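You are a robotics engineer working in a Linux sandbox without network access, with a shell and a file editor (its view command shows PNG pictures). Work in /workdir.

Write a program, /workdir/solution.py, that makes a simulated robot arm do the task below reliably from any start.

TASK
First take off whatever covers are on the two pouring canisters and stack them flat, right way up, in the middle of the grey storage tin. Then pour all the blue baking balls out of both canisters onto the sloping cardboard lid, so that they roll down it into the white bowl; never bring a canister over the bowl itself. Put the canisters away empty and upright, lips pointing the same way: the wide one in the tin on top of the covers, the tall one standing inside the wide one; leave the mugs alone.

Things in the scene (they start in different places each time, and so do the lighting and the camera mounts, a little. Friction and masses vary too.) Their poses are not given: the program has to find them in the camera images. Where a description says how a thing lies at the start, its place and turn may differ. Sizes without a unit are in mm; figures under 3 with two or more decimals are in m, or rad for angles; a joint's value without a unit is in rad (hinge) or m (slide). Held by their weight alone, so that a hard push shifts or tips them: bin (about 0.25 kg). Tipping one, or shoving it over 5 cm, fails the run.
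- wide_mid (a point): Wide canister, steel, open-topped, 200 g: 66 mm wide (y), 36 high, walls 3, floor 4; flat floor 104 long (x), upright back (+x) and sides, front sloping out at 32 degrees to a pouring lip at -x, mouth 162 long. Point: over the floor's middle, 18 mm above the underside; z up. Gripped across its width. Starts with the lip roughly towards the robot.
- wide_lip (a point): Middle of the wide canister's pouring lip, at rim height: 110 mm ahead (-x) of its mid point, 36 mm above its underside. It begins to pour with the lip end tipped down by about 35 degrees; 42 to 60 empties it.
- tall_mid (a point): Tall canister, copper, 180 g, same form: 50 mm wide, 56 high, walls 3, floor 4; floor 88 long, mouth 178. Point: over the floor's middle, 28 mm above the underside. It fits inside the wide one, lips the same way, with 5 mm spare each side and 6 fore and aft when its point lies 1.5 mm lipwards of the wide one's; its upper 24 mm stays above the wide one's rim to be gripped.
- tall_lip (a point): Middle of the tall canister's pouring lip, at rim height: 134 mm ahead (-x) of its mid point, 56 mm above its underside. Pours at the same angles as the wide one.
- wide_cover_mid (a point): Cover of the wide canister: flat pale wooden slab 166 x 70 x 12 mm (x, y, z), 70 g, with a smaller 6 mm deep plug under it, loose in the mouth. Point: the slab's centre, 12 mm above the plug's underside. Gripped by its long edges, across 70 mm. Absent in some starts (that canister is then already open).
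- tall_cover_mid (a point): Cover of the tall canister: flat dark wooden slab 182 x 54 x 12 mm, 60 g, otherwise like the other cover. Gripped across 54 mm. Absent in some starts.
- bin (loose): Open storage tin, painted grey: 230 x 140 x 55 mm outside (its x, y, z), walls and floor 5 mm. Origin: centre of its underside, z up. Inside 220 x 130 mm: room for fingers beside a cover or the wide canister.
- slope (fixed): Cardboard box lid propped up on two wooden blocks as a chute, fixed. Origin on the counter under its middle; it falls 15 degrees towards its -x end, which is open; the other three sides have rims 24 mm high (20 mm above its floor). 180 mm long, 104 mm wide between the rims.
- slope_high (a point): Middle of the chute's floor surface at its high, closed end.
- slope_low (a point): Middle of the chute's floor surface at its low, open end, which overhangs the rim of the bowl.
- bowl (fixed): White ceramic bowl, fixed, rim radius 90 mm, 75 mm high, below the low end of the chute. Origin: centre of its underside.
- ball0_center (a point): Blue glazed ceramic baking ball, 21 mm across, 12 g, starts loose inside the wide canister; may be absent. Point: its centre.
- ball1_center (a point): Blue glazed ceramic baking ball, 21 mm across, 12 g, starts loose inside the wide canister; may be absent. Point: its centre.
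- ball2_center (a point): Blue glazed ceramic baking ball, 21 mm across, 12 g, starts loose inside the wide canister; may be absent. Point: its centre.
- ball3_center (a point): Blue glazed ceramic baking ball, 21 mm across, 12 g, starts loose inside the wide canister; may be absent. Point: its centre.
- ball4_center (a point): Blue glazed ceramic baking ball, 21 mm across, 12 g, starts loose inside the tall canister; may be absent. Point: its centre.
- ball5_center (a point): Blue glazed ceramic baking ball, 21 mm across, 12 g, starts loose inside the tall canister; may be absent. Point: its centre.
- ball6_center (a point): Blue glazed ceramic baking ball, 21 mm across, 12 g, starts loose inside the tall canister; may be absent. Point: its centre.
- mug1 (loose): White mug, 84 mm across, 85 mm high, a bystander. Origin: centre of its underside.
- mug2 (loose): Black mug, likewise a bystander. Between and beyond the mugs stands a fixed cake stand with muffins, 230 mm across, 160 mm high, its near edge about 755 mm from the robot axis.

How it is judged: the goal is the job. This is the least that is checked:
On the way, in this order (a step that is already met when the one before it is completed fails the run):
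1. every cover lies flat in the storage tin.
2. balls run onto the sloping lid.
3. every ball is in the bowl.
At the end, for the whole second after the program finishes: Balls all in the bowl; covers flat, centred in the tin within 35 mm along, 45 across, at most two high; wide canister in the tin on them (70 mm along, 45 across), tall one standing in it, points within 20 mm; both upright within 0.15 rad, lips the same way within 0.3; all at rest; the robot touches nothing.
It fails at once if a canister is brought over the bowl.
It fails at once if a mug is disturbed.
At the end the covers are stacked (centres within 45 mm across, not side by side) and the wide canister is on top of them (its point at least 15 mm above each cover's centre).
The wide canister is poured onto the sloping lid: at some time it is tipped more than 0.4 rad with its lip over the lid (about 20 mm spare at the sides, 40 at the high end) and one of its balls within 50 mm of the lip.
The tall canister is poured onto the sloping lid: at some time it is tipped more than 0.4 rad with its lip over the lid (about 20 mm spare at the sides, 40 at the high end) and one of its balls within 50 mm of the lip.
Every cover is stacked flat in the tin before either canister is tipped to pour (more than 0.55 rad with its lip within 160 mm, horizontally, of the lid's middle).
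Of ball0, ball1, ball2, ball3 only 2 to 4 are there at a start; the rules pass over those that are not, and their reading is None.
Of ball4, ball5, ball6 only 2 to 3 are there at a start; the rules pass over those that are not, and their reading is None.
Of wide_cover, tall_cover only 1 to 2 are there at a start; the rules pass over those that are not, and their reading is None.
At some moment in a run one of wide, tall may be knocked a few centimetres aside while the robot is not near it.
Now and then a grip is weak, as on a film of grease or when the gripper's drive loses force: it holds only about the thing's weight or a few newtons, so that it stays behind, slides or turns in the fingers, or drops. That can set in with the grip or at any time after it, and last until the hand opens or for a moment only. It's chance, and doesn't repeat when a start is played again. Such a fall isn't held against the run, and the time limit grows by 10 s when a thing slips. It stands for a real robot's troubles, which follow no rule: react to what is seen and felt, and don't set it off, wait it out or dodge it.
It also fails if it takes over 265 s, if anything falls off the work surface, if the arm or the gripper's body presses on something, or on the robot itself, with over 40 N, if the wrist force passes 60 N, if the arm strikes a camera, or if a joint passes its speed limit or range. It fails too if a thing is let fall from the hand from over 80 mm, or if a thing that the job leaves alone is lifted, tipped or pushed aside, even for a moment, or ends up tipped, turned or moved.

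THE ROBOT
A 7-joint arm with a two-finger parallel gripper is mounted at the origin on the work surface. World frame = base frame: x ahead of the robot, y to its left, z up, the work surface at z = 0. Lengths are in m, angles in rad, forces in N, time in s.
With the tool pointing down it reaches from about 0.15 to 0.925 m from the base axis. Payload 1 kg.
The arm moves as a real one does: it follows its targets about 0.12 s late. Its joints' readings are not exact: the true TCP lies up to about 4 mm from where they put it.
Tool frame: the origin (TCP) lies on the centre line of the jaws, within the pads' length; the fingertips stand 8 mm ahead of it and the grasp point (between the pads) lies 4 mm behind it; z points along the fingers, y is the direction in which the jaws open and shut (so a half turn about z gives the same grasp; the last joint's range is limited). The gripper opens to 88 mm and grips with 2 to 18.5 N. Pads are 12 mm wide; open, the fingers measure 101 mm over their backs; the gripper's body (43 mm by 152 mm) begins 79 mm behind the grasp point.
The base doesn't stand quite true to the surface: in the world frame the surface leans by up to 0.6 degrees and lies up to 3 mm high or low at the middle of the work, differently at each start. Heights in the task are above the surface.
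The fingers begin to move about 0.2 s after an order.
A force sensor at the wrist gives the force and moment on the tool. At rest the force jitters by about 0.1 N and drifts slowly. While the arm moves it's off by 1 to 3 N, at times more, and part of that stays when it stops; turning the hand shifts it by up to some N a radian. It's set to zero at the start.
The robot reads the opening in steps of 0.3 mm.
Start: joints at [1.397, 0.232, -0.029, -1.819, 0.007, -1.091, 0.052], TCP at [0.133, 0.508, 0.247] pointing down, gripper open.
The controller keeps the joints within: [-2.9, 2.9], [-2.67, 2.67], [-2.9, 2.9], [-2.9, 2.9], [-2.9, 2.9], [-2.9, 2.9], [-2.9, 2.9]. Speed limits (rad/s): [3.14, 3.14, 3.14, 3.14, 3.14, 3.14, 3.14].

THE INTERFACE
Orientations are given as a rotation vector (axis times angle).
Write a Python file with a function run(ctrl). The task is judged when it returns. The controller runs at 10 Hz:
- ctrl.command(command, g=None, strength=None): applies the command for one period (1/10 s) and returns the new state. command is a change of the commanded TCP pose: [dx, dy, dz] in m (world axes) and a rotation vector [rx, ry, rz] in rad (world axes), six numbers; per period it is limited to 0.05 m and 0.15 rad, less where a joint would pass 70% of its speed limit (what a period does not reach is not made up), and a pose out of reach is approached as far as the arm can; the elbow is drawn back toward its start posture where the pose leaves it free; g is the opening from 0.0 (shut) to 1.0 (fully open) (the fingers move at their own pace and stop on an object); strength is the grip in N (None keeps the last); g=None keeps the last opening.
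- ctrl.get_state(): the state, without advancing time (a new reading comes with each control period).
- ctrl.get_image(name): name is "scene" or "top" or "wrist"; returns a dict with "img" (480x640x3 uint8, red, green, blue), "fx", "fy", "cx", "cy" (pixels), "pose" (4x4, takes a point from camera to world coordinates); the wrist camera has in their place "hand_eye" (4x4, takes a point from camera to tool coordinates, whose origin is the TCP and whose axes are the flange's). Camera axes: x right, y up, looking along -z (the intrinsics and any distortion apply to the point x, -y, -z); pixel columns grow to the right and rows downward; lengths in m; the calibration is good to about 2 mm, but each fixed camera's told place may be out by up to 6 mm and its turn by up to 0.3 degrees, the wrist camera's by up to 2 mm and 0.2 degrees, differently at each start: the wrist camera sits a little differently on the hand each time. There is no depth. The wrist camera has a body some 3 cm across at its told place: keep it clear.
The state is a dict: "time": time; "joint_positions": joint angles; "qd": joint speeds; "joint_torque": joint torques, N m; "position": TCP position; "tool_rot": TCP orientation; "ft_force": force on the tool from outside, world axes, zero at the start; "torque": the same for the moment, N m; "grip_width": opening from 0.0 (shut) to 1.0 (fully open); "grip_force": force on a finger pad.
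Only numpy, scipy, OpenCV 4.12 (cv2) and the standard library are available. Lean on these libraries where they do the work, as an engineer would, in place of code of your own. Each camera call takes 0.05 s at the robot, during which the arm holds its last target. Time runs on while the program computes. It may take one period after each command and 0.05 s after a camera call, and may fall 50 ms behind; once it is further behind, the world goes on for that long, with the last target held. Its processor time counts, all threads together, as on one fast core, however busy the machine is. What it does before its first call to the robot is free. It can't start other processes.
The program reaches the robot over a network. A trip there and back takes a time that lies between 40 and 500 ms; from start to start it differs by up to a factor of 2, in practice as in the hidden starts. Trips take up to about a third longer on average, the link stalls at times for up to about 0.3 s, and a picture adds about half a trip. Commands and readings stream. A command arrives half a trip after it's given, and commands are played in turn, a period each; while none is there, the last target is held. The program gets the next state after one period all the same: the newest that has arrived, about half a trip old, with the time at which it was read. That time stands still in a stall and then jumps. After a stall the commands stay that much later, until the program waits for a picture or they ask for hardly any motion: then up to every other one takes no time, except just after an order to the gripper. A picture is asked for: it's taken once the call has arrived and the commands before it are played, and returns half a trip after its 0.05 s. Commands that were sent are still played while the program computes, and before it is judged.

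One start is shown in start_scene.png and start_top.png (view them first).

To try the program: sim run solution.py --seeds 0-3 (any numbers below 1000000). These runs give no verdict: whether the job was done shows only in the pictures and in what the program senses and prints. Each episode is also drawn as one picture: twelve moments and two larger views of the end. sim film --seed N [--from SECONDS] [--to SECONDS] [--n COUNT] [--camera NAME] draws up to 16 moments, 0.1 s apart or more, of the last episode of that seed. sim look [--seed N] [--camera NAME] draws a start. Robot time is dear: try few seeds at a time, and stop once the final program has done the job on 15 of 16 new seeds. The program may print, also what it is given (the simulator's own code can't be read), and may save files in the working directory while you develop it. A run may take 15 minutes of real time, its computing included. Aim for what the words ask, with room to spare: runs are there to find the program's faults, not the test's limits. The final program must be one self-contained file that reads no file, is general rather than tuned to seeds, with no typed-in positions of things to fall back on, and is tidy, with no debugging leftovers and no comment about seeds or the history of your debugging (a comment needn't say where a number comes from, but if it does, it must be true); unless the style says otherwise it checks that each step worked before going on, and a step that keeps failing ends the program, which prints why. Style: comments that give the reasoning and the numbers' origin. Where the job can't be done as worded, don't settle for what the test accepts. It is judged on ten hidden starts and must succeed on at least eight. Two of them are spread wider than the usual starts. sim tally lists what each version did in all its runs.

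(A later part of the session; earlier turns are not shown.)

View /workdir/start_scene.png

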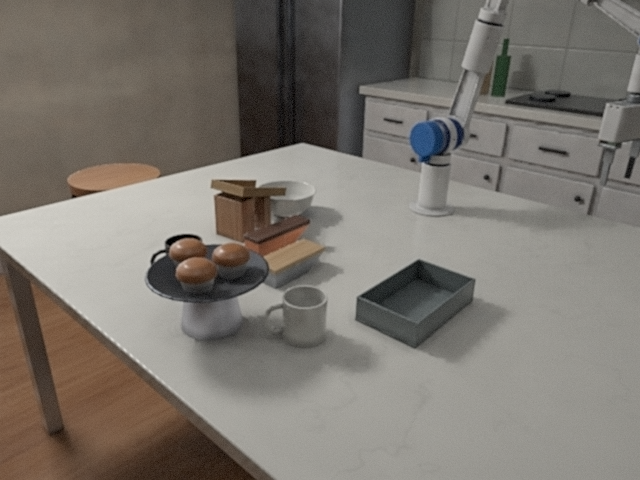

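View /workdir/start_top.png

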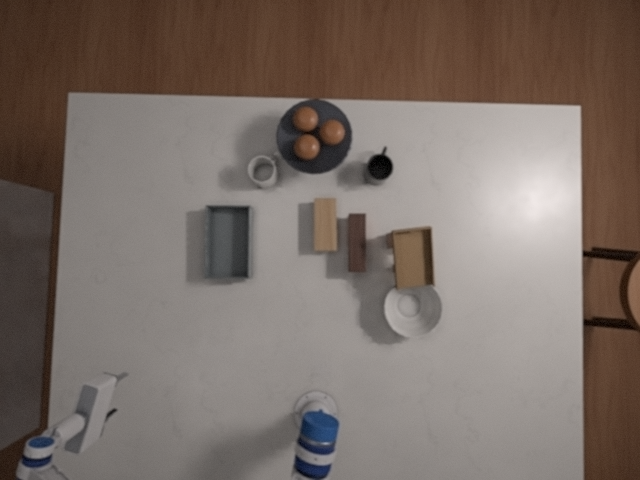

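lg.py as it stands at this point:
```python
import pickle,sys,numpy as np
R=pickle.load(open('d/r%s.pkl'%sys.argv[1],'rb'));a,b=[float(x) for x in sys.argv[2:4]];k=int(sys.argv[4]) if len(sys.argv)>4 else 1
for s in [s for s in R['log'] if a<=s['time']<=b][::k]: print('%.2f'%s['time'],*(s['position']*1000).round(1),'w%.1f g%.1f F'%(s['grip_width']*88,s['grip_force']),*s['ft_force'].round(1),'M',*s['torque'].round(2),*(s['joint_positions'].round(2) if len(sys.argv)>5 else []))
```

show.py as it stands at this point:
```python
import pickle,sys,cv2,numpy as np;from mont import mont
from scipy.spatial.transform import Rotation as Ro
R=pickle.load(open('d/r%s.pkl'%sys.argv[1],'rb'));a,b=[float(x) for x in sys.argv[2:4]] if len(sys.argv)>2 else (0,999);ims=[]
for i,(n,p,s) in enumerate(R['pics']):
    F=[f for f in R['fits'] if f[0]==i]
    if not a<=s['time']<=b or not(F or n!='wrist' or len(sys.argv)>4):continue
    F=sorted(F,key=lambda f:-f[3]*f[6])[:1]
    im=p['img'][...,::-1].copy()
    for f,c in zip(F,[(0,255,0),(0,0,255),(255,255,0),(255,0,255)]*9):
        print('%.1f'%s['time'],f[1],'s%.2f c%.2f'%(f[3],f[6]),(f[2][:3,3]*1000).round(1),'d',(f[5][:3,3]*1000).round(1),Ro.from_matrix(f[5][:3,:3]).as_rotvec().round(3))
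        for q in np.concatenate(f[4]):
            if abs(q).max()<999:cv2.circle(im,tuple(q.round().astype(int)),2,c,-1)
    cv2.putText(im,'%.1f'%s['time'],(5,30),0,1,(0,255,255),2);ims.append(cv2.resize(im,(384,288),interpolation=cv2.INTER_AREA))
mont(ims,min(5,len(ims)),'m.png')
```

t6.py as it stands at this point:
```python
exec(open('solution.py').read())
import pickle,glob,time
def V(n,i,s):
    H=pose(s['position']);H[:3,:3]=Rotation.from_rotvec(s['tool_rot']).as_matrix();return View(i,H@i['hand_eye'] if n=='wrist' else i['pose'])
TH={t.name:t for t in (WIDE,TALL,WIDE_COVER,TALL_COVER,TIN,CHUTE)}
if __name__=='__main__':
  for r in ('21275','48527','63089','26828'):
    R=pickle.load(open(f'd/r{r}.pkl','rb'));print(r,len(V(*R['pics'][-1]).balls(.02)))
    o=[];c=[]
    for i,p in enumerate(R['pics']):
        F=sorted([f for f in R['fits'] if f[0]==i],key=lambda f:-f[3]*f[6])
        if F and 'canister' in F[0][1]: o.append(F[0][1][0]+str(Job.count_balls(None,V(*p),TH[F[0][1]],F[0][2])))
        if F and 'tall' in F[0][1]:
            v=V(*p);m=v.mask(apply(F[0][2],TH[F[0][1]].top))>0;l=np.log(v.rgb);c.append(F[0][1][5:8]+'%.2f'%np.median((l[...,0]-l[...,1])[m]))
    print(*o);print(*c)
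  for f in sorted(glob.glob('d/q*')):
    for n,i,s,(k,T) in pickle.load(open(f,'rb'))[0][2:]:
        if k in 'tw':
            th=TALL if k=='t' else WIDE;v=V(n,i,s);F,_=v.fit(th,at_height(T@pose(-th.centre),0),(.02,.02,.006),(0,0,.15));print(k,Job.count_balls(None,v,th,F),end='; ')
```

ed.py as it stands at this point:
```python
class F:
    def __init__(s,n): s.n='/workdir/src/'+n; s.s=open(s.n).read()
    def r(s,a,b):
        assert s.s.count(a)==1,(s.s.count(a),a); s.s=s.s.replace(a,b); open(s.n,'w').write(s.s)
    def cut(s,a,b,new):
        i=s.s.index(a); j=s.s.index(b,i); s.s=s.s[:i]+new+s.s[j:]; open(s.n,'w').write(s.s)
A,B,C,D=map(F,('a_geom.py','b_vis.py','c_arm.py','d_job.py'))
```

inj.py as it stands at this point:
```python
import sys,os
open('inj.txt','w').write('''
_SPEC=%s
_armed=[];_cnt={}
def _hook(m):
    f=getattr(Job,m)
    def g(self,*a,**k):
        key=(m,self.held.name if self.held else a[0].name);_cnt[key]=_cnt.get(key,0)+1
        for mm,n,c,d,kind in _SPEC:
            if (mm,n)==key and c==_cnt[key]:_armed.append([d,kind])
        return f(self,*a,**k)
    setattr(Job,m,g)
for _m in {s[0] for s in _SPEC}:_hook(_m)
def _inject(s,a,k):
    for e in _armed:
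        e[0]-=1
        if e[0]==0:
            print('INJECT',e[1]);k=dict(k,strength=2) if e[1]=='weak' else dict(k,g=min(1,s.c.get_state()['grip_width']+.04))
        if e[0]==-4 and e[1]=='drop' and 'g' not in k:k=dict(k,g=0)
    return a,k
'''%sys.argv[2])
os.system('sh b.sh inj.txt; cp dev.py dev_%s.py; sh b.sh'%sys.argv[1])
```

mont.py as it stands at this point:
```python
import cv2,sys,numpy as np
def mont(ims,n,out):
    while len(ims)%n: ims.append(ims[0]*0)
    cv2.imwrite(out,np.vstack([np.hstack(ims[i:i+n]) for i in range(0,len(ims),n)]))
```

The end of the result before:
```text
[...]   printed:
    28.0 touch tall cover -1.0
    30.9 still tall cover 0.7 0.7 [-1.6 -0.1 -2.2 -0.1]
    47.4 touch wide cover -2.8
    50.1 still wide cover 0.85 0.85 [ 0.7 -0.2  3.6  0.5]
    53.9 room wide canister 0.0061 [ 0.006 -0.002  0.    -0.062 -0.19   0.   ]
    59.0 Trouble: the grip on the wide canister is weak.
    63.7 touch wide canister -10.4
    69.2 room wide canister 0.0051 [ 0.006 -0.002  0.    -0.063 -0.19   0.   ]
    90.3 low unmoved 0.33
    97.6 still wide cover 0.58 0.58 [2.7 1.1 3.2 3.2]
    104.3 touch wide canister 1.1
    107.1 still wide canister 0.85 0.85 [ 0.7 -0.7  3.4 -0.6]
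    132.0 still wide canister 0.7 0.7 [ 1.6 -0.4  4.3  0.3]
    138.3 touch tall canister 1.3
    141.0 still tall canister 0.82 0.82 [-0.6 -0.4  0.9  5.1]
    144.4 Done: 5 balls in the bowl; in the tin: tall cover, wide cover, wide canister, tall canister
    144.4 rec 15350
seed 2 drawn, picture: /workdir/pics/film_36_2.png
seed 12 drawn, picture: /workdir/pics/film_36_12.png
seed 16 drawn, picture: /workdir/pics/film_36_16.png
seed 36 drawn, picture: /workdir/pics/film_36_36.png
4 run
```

```bash
cd /workdir; python3 lg.py 57538 14.8 17.5 3;python3 lg.py 15350 57.8 60 3; python3 show.py 48527 41 84 >/dev/null; python3 -c "
import cv2,numpy as np
L=[cv2.imread('m.png'),cv2.imread('pics/film_32_1.png')[675:]]
cv2.imwrite('m.png',np.vstack([np.pad(i,((0,0),(0,1920-i.shape[1]),(0,0))) for i in L]))"
```

View /workdir/m.png

```text
14.85 638.7 -110.8 72.9 w76.2 g0.0 F -0.3 0.3 0.3 M 0.0 -0.0 0.0
15.15 638.7 -110.8 66.1 w76.2 g0.0 F -0.3 0.4 0.1 M -0.0 -0.02 -0.01
15.44 638.8 -110.8 64.5 w76.2 g0.0 F 0.0 0.3 0.1 M -0.01 -0.0 0.01
15.75 638.7 -110.8 64.2 w76.2 g0.0 F -0.1 0.3 0.0 M -0.01 -0.01 0.01
16.05 638.6 -110.8 64.0 w53.9 g18.5 F -0.2 0.3 0.7 M -0.03 -0.01 0.01
16.69 638.6 -110.7 64.3 w53.9 g3.7 F -0.1 0.3 -0.1 M -0.01 0.01 0.01
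57.82 701.0 -45.3 27.2 w88.1 g0.0 F -0.1 0.1 0.0 M 0.02 0.07 0.0
58.12 702.2 -45.7 21.4 w88.1 g0.0 F -0.6 0.4 0.2 M 0.02 0.07 0.01
58.42 702.5 -45.7 20.3 w88.1 g0.0 F -0.9 0.7 -0.1 M 0.03 0.07 0.01
58.72 702.5 -45.7 20.3 w75.2 g0.0 F -0.8 0.3 -0.3 M 0.02 0.07 0.02
59.02 702.5 -45.7 20.3 w65.8 g11.1 F -0.7 0.6 -0.1 M 0.08 0.04 0.01
59.62 702.5 -45.7 20.3 w65.8 g10.9 F -1.1 0.5 -0.2 M 0.09 0.1 0.0
```

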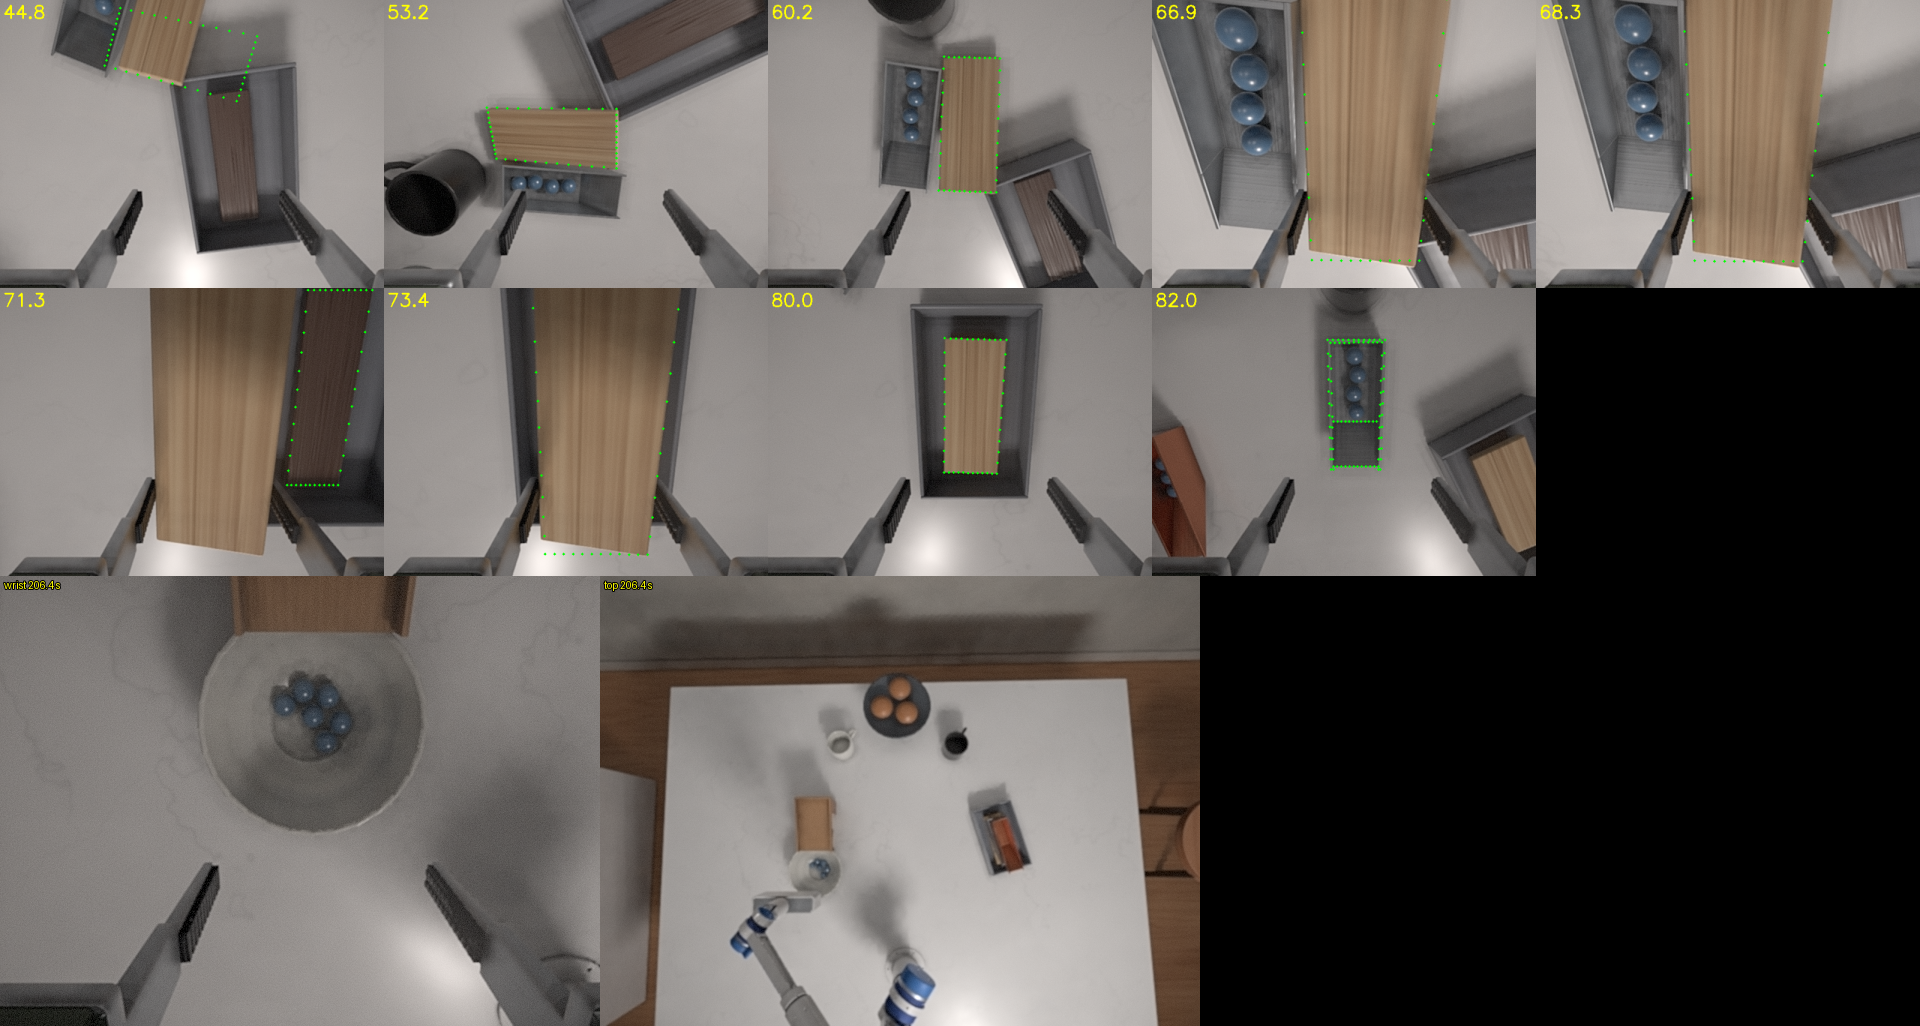

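```bash
cd /workdir; cat > t9.py <<'E'
from t6 import *
N={'54421':4,'67669':4,'2275':6,'48833':6,'63089':6,'48527':7,'21275':5,'26828':5,'36099':4,'57538':7,'72517':4,'15350':5}
for r,n in N.items():
    R=pickle.load(open(f'd/r{r}.pkl','rb'))
    g=[s['grip_force'] for s in R['log'] if s['position'][2]>.105 and s['grip_force']>5];print(r,n,'gmin %.1f'%min(g),end=' ')
    for p in [p for p in R['pics'] if p[0]=='wrist' and abs(p[2]['position'][2]-.2)<.002 and p[2]['position'][0]<.42 and p[2]['time']>100][:3]:
        v=V(*p);rad=v.focal*BALL_RADIUS/(v.camera[2,3]-.02);o=[len(v.balls(.02))];blue=v.colours['blue']
        for glow,a in((blue*v.rgb[...,2],.33),(np.minimum(blue*3,1)*v.rgb[...,2],.4),(v.rgb[...,2]*(cv2.GaussianBlur(blue,(0,0),.2*rad)>.15),.4),(v.rgb[...,2]*(cv2.GaussianBlur(blue,(0,0),.2*rad)>.15),.33)):
            b=cv2.GaussianBlur(glow,(0,0),a*rad)-cv2.GaussianBlur(glow,(0,0),1.6*a*rad)
            rows,cols=np.nonzero((b==cv2.dilate(b,np.ones((3,3))))&(b>0)&(cv2.GaussianBlur(blue,(0,0),.45*rad)>.25));f=[]
            for q in np.c_[cols,rows][np.argsort(-b[rows,cols])]:
                if all(norm(q-w)>1.25*rad for w in f):f.append(q)
            o.append(len(f))
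        print(o,end='')
    print()
E
python3 t9.py
```

```text
54421 4 gmin 18.5 [4, 4, 4, 4, 4]
67669 4 gmin 18.5 [4, 4, 4, 4, 4]
2275 6 gmin 18.5 [6, 6, 6, 6, 6]
48833 6 gmin 18.5 [6, 6, 6, 6, 6]
63089 6 gmin 18.5 [6, 6, 6, 6, 6]
48527 7 gmin 18.5 [6, 6, 6, 6, 6][6, 6, 6, 6, 6][6, 6, 6, 6, 6]
21275 5 gmin 18.5 [5, 5, 5, 5, 5]
26828 5 gmin 18.5 [5, 5, 5, 5, 5]
36099 4 gmin 18.5 [4, 4, 4, 4, 4]
57538 7 gmin 18.5 [7, 7, 7, 7, 7]
72517 4 gmin 18.5 [4, 4, 4, 4, 4]
15350 5 gmin 18.5 [5, 5, 5, 5, 5]
```

```bash
cd /workdir; sim film --seed 1 --from 90 --to 96 --n 12 --camera top; python3 - <<'E'
from ed import *
D.r("< 0.6 * GRIP_FORCE:","< 0.85 * GRIP_FORCE:   # a sound grip reads its full force")
D.r('''                if self.gripping():
                    self.set_down(spot, doubt=0.015)''','''                if self.gripping() and not close(self.arm.hand @ self.hold, spot, 0.005, 0.1):
                    self.set_down(spot, doubt=0.015)''')
E
python3 inj.py b "[('carry','wide canister',1,10,'drop')]"
sim run dev_b.py --seeds 4,9,14 | grep -v "still\|touch"
```

```text
picture: /workdir/pics/part_1_1.png
seed 4: stopped at 265.01 s: out of time (265.01 s, 112.17 s of it while the program computed)
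  peaks (forces smoothed over 0.04 s; joint_speed as a share of its limit): {'wrist_N': 23.62, 'joint_speed': 0.34}
  printed:
    62.6 INJECT drop
    62.9 Trouble: the wide canister has left the fingers.
    67.5 room wide canister 0.0027 [ 0.006 -0.     0.    -0.01  -0.2   -0.   ]
    80.2 Trouble: the wide canister has left the fingers.
    137.2 Trouble: the wide canister is not to be found the right way up.
    200.8 Trouble: the wide canister is not to be found the right way up.
    264.4 Trouble: the wide canister is not to be found the right way up.
    264.4 rec 29035
seed 9: ran (198.72 s, 26.18 s of it while the program computed)
  peaks (forces smoothed over 0.04 s; joint_speed as a share of its limit): {'wrist_N': 8.54, 'joint_speed': 0.31}
  printed:
    40.5 INJECT drop
    40.8 Trouble: the wide canister has left the fingers.
    52.1 Pulling the tall canister clear of its neighbour.
    107.7 Trouble: the grip on the tall canister is weak.
    108.0 low unmoved 0.3
    172.5 Trouble: only 4 of 5 balls show in the bowl.
    178.7 Trouble: only 4 of 5 balls show in the bowl.
    184.6 Trouble: only 4 of 5 balls show in the bowl.
    195.4 Trouble: only 4 of 5 balls show in the bowl.
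    197.3 Stopping: it keeps going wrong: only 4 of 5 balls show in the bowl.
    197.3 rec 32802
seed 14: ran (238.3 s, 33.07 s of it while the program computed)
  peaks (forces smoothed over 0.04 s; joint_speed as a share of its limit): {'wrist_N': 7.98, 'joint_speed': 0.39}
  printed:
    16.0 Trouble: the grip on the tall cover is weak.
    40.9 Trouble: the tall cover does not sit right in the tin.
    51.6 Trouble: the grip on the tall cover is weak.
    104.7 INJECT drop
    105.2 Trouble: the wide canister has left the fingers.
    204.6 Trouble: only 3 of 7 balls show in the bowl.
    213.4 Trouble: only 3 of 7 balls show in the bowl.
    226.1 Trouble: only 3 of 7 balls show in the bowl.
    234.8 Trouble: only 3 of 7 balls show in the bowl.
    236.9 Stopping: it keeps going wrong: only 3 of 7 balls show in the bowl.
    236.9 rec 97566
seed 4 drawn, picture: /workdir/pics/film_39_4.png
seed 9 drawn, picture: /workdir/pics/film_39_9.png
seed 14 drawn, picture: /workdir/pics/film_39_14.png
3 run
```

```bash
cd /workdir; python3 show.py 97566 30 50; cp m.png a.png; python3 show.py 29035 63 90; python3 -c "
import cv2,numpy as np
f=lambda n:cv2.resize(cv2.imread(f'pics/film_39_{n}.png')[675:],(960,360))
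L=[cv2.imread('a.png'),cv2.imread('m.png'),np.hstack([f(9),f(14)]),np.hstack([f(4),cv2.resize(cv2.imread('pics/part_1_1.png')[:450],(960,360))])]
cv2.imwrite('m.png',np.vstack([np.pad(i,((0,0),(0,1920-i.shape[1]),(0,0))) for i in L]))"; python3 lg.py 97566 33 39 3
```

View /workdir/m.png

```text
32.7 tall cover s0.55 c0.87 [ 483.3 -386.2  101. ] d [ 0.6 -0.  -1.8] [ 0.    -0.047 -0.   ]
41.2 tall cover s0.71 c0.92 [ 484.2 -396.     2.3] d [-0.6  0.5  1. ] [0.    0.    0.032]
45.5 tall cover s0.66 c0.92 [ 484.3 -394.5    3.9] d [0.7 1.9 2.6] [ 0.065 -0.007  0.035]
67.6 wide canister s0.67 c0.98 [ 684.6 -265.2   -0.7] d [-1.6 -1.5  0.2] [0.    0.    0.037]
77.0 wide canister s0.41 c0.94 [ 684.6 -264.5    0. ] d [-0.1  0.8  0.8] [ 0.     0.    -0.006]
78.4 wide canister s0.45 c0.94 [ 685.1 -264.7   19.8] d [ 0.8 -0.3  1.9] [ 0.     0.005 -0.   ]
84.6 wide canister s0.26 c0.93 [ 695.5 -309.    29.4] d [-1.6  0.1  0.1] [0.    0.    0.003]
33.25 482.8 -386.7 116.8 w53.9 g17.2 F -0.1 0.2 -0.8 M -0.0 0.0 0.01
33.54 483.7 -387.5 113.6 w53.9 g17.2 F -0.3 0.1 -0.7 M -0.01 0.0 0.0
33.84 483.0 -386.9 98.6 w53.9 g17.2 F -0.2 -0.3 -0.9 M 0.0 -0.0 -0.01
34.14 482.8 -386.8 80.5 w53.9 g17.2 F 0.3 0.4 -0.8 M -0.01 0.01 -0.0
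34.44 482.8 -386.8 62.5 w53.9 g17.2 F 0.2 0.0 -0.2 M 0.0 0.01 -0.0
34.75 482.9 -386.9 47.7 w53.9 g17.2 F 0.4 -0.4 -0.3 M 0.01 0.01 0.02
35.05 482.7 -386.7 31.4 w53.9 g17.2 F -0.3 0.7 -1.0 M 0.0 0.0 -0.0
35.34 482.8 -386.7 25.2 w53.9 g17.2 F -0.0 0.1 -0.7 M 0.01 -0.02 -0.01
35.64 482.7 -386.7 24.8 w53.9 g17.2 F 0.0 0.1 -0.4 M 0.01 0.01 0.01
35.95 482.6 -386.6 24.1 w53.9 g17.2 F 0.0 -0.1 -0.5 M -0.0 -0.01 0.0
36.25 482.7 -386.7 22.6 w53.9 g17.2 F -0.0 -0.1 -0.6 M -0.0 -0.01 0.01
36.55 482.9 -386.8 20.9 w53.9 g17.2 F -0.1 0.2 -0.6 M -0.01 -0.01 0.0
36.85 483.0 -386.9 19.2 w53.9 g17.2 F 0.1 0.4 -0.7 M -0.0 0.01 -0.0
37.15 482.9 -386.9 17.7 w53.9 g17.2 F -0.1 0.6 1.5 M 0.07 0.05 -0.02
37.45 483.1 -386.9 15.8 w53.9 g17.2 F 0.2 0.5 1.7 M 0.03 0.0 -0.02
37.75 483.1 -387.2 14.5 w53.9 g17.6 F -0.3 0.6 5.7 M -0.02 0.02 0.0
38.05 483.2 -387.5 14.4 w53.9 g17.2 F 0.0 0.3 6.4 M -0.04 -0.01 0.01
38.35 483.2 -387.5 14.4 w53.9 g17.2 F 0.2 -0.0 5.4 M -0.12 -0.07 0.01
38.65 483.2 -386.6 14.4 w73.2 g3.8 F -0.8 2.0 7.6 M 0.02 0.04 -0.01
38.95 483.2 -386.5 14.4 w75.8 g3.7 F -0.5 1.8 7.5 M 0.02 0.02 -0.02
```

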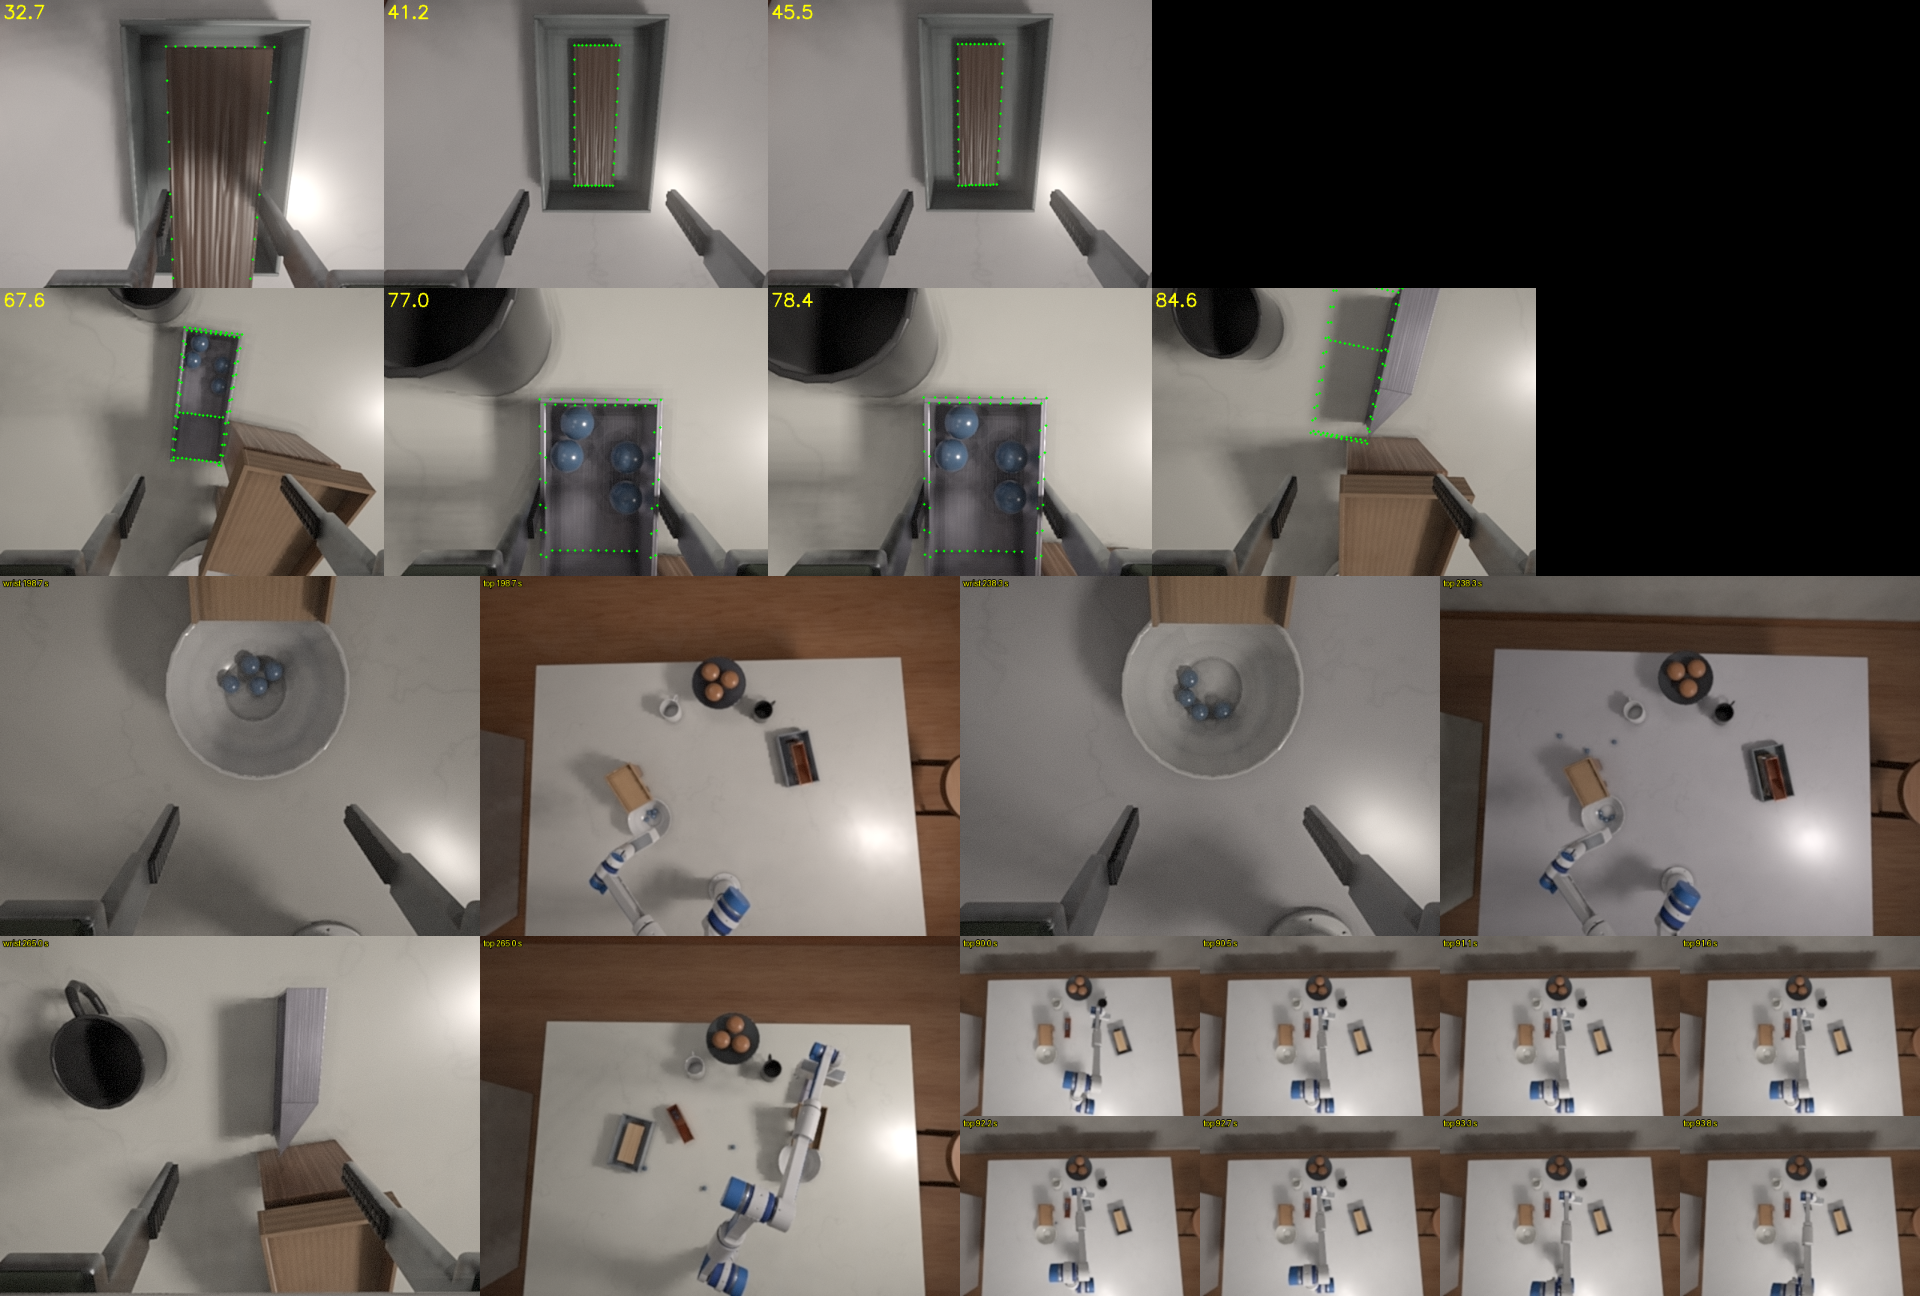

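```bash
cd /workdir; cat > t10.py <<'E'
from t6 import *
from mont import mont
ims=[]
for r,t in (('97566',200),('32802',168)):
  R=pickle.load(open(f'd/r{r}.pkl','rb'))
  for p in R['pics']:
    if p[2]['time']>t and len(ims)<(6 if t==200 else 9):
        v=V(*p);b=v.balls(.015) if p[0]=='wrist' else v.blue_specks(.01);print(p[0],p[2]['time'],[q[:2].round(2).tolist() for q in b][:12],v.colours['blue'].max())
        im=p[1]['img'][...,::-1].copy()
        for q in b:cv2.circle(im,tuple(v.project(q).astype(int)),8,(0,255,0))
        ims.append(im)
mont(ims,3,'m.png')
for f in glob.glob('d/r*'):
    R=pickle.load(open(f,'rb'));print(f,[round(p[2]['grip_force'],1) for p in R['pics'] if 0<p[2]['grip_force']<18.4], [(round(s['time']),round(s['grip_force'],1)) for s in R['log'] if 15<s['grip_force']<17.9][:6])
E
python3 t10.py
```

View /workdir/m.png

```text
wrist 201.825 [] 0.0
wrist 204.8 [[0.26, 0.32], [0.28, 0.29], [0.27, 0.34]] 0.47404367
wrist 205.275 [[0.26, 0.32], [0.28, 0.29], [0.27, 0.34]] 0.4457968
wrist 207.7833 [[0.26, 0.32], [0.28, 0.29], [0.27, 0.34]] 0.46309358
wrist 172.8333 [[0.3, 0.33], [0.32, 0.3], [0.34, 0.3], [0.33, 0.32]] 0.57460004
wrist 173.3 [[0.31, 0.33], [0.32, 0.3], [0.34, 0.3], [0.34, 0.32]] 0.55293924
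wrist 175.6833 [[0.31, 0.33], [0.32, 0.3], [0.34, 0.3], [0.34, 0.32]] 0.5552786
top 177.15 [[-0.12, 0.06], [-0.02, 0.69], [-0.07, 0.03], [-0.07, 0.74], [-0.08, 0.69], [-0.02, 0.02], [-0.1, -0.04], [-0.09, -0.0], [-0.1, -0.01], [-0.16, -0.02], [-0.06, -0.06], [0.34, 0.31]] 1.0
wrist 178.9083 [[0.31, 0.33], [0.32, 0.3], [0.34, 0.3], [0.34, 0.32]] 0.5532511
d/r54421.pkl [2.0, 2.0, 2.0, 2.0, 2.0, 2.0] [(60, 17.0)]
d/r36099.pkl [] []
d/r97566.pkl [4.1, 4.1, 17.2, 17.2, 17.2, 8.5, 8.5] [(28, 17.3), (29, 17.2), (29, 17.2), (29, 17.2), (29, 17.2), (29, 17.2)]
d/r67669.pkl [2.0, 2.0, 2.0, 2.0, 2.0, 2.0] []
d/r2275.pkl [7.0, 7.0] []
d/r72517.pkl [] []
d/r48833.pkl [2.0, 2.0, 2.0, 2.0, 2.0, 2.0] [(158, 16.1), (158, 15.8), (158, 15.8), (158, 15.8)]
d/r32802.pkl [] [(108, 15.1)]
d/r63089.pkl [] []
d/r48527.pkl [] []
d/r8273.pkl [] [(19, 16.5)]
d/r21275.pkl [7.8] []
d/r29035.pkl [] [(81, 17.8)]
d/r57538.pkl [3.7, 3.7] []
d/r26828.pkl [] []
d/r15350.pkl [10.9, 10.9] []
```

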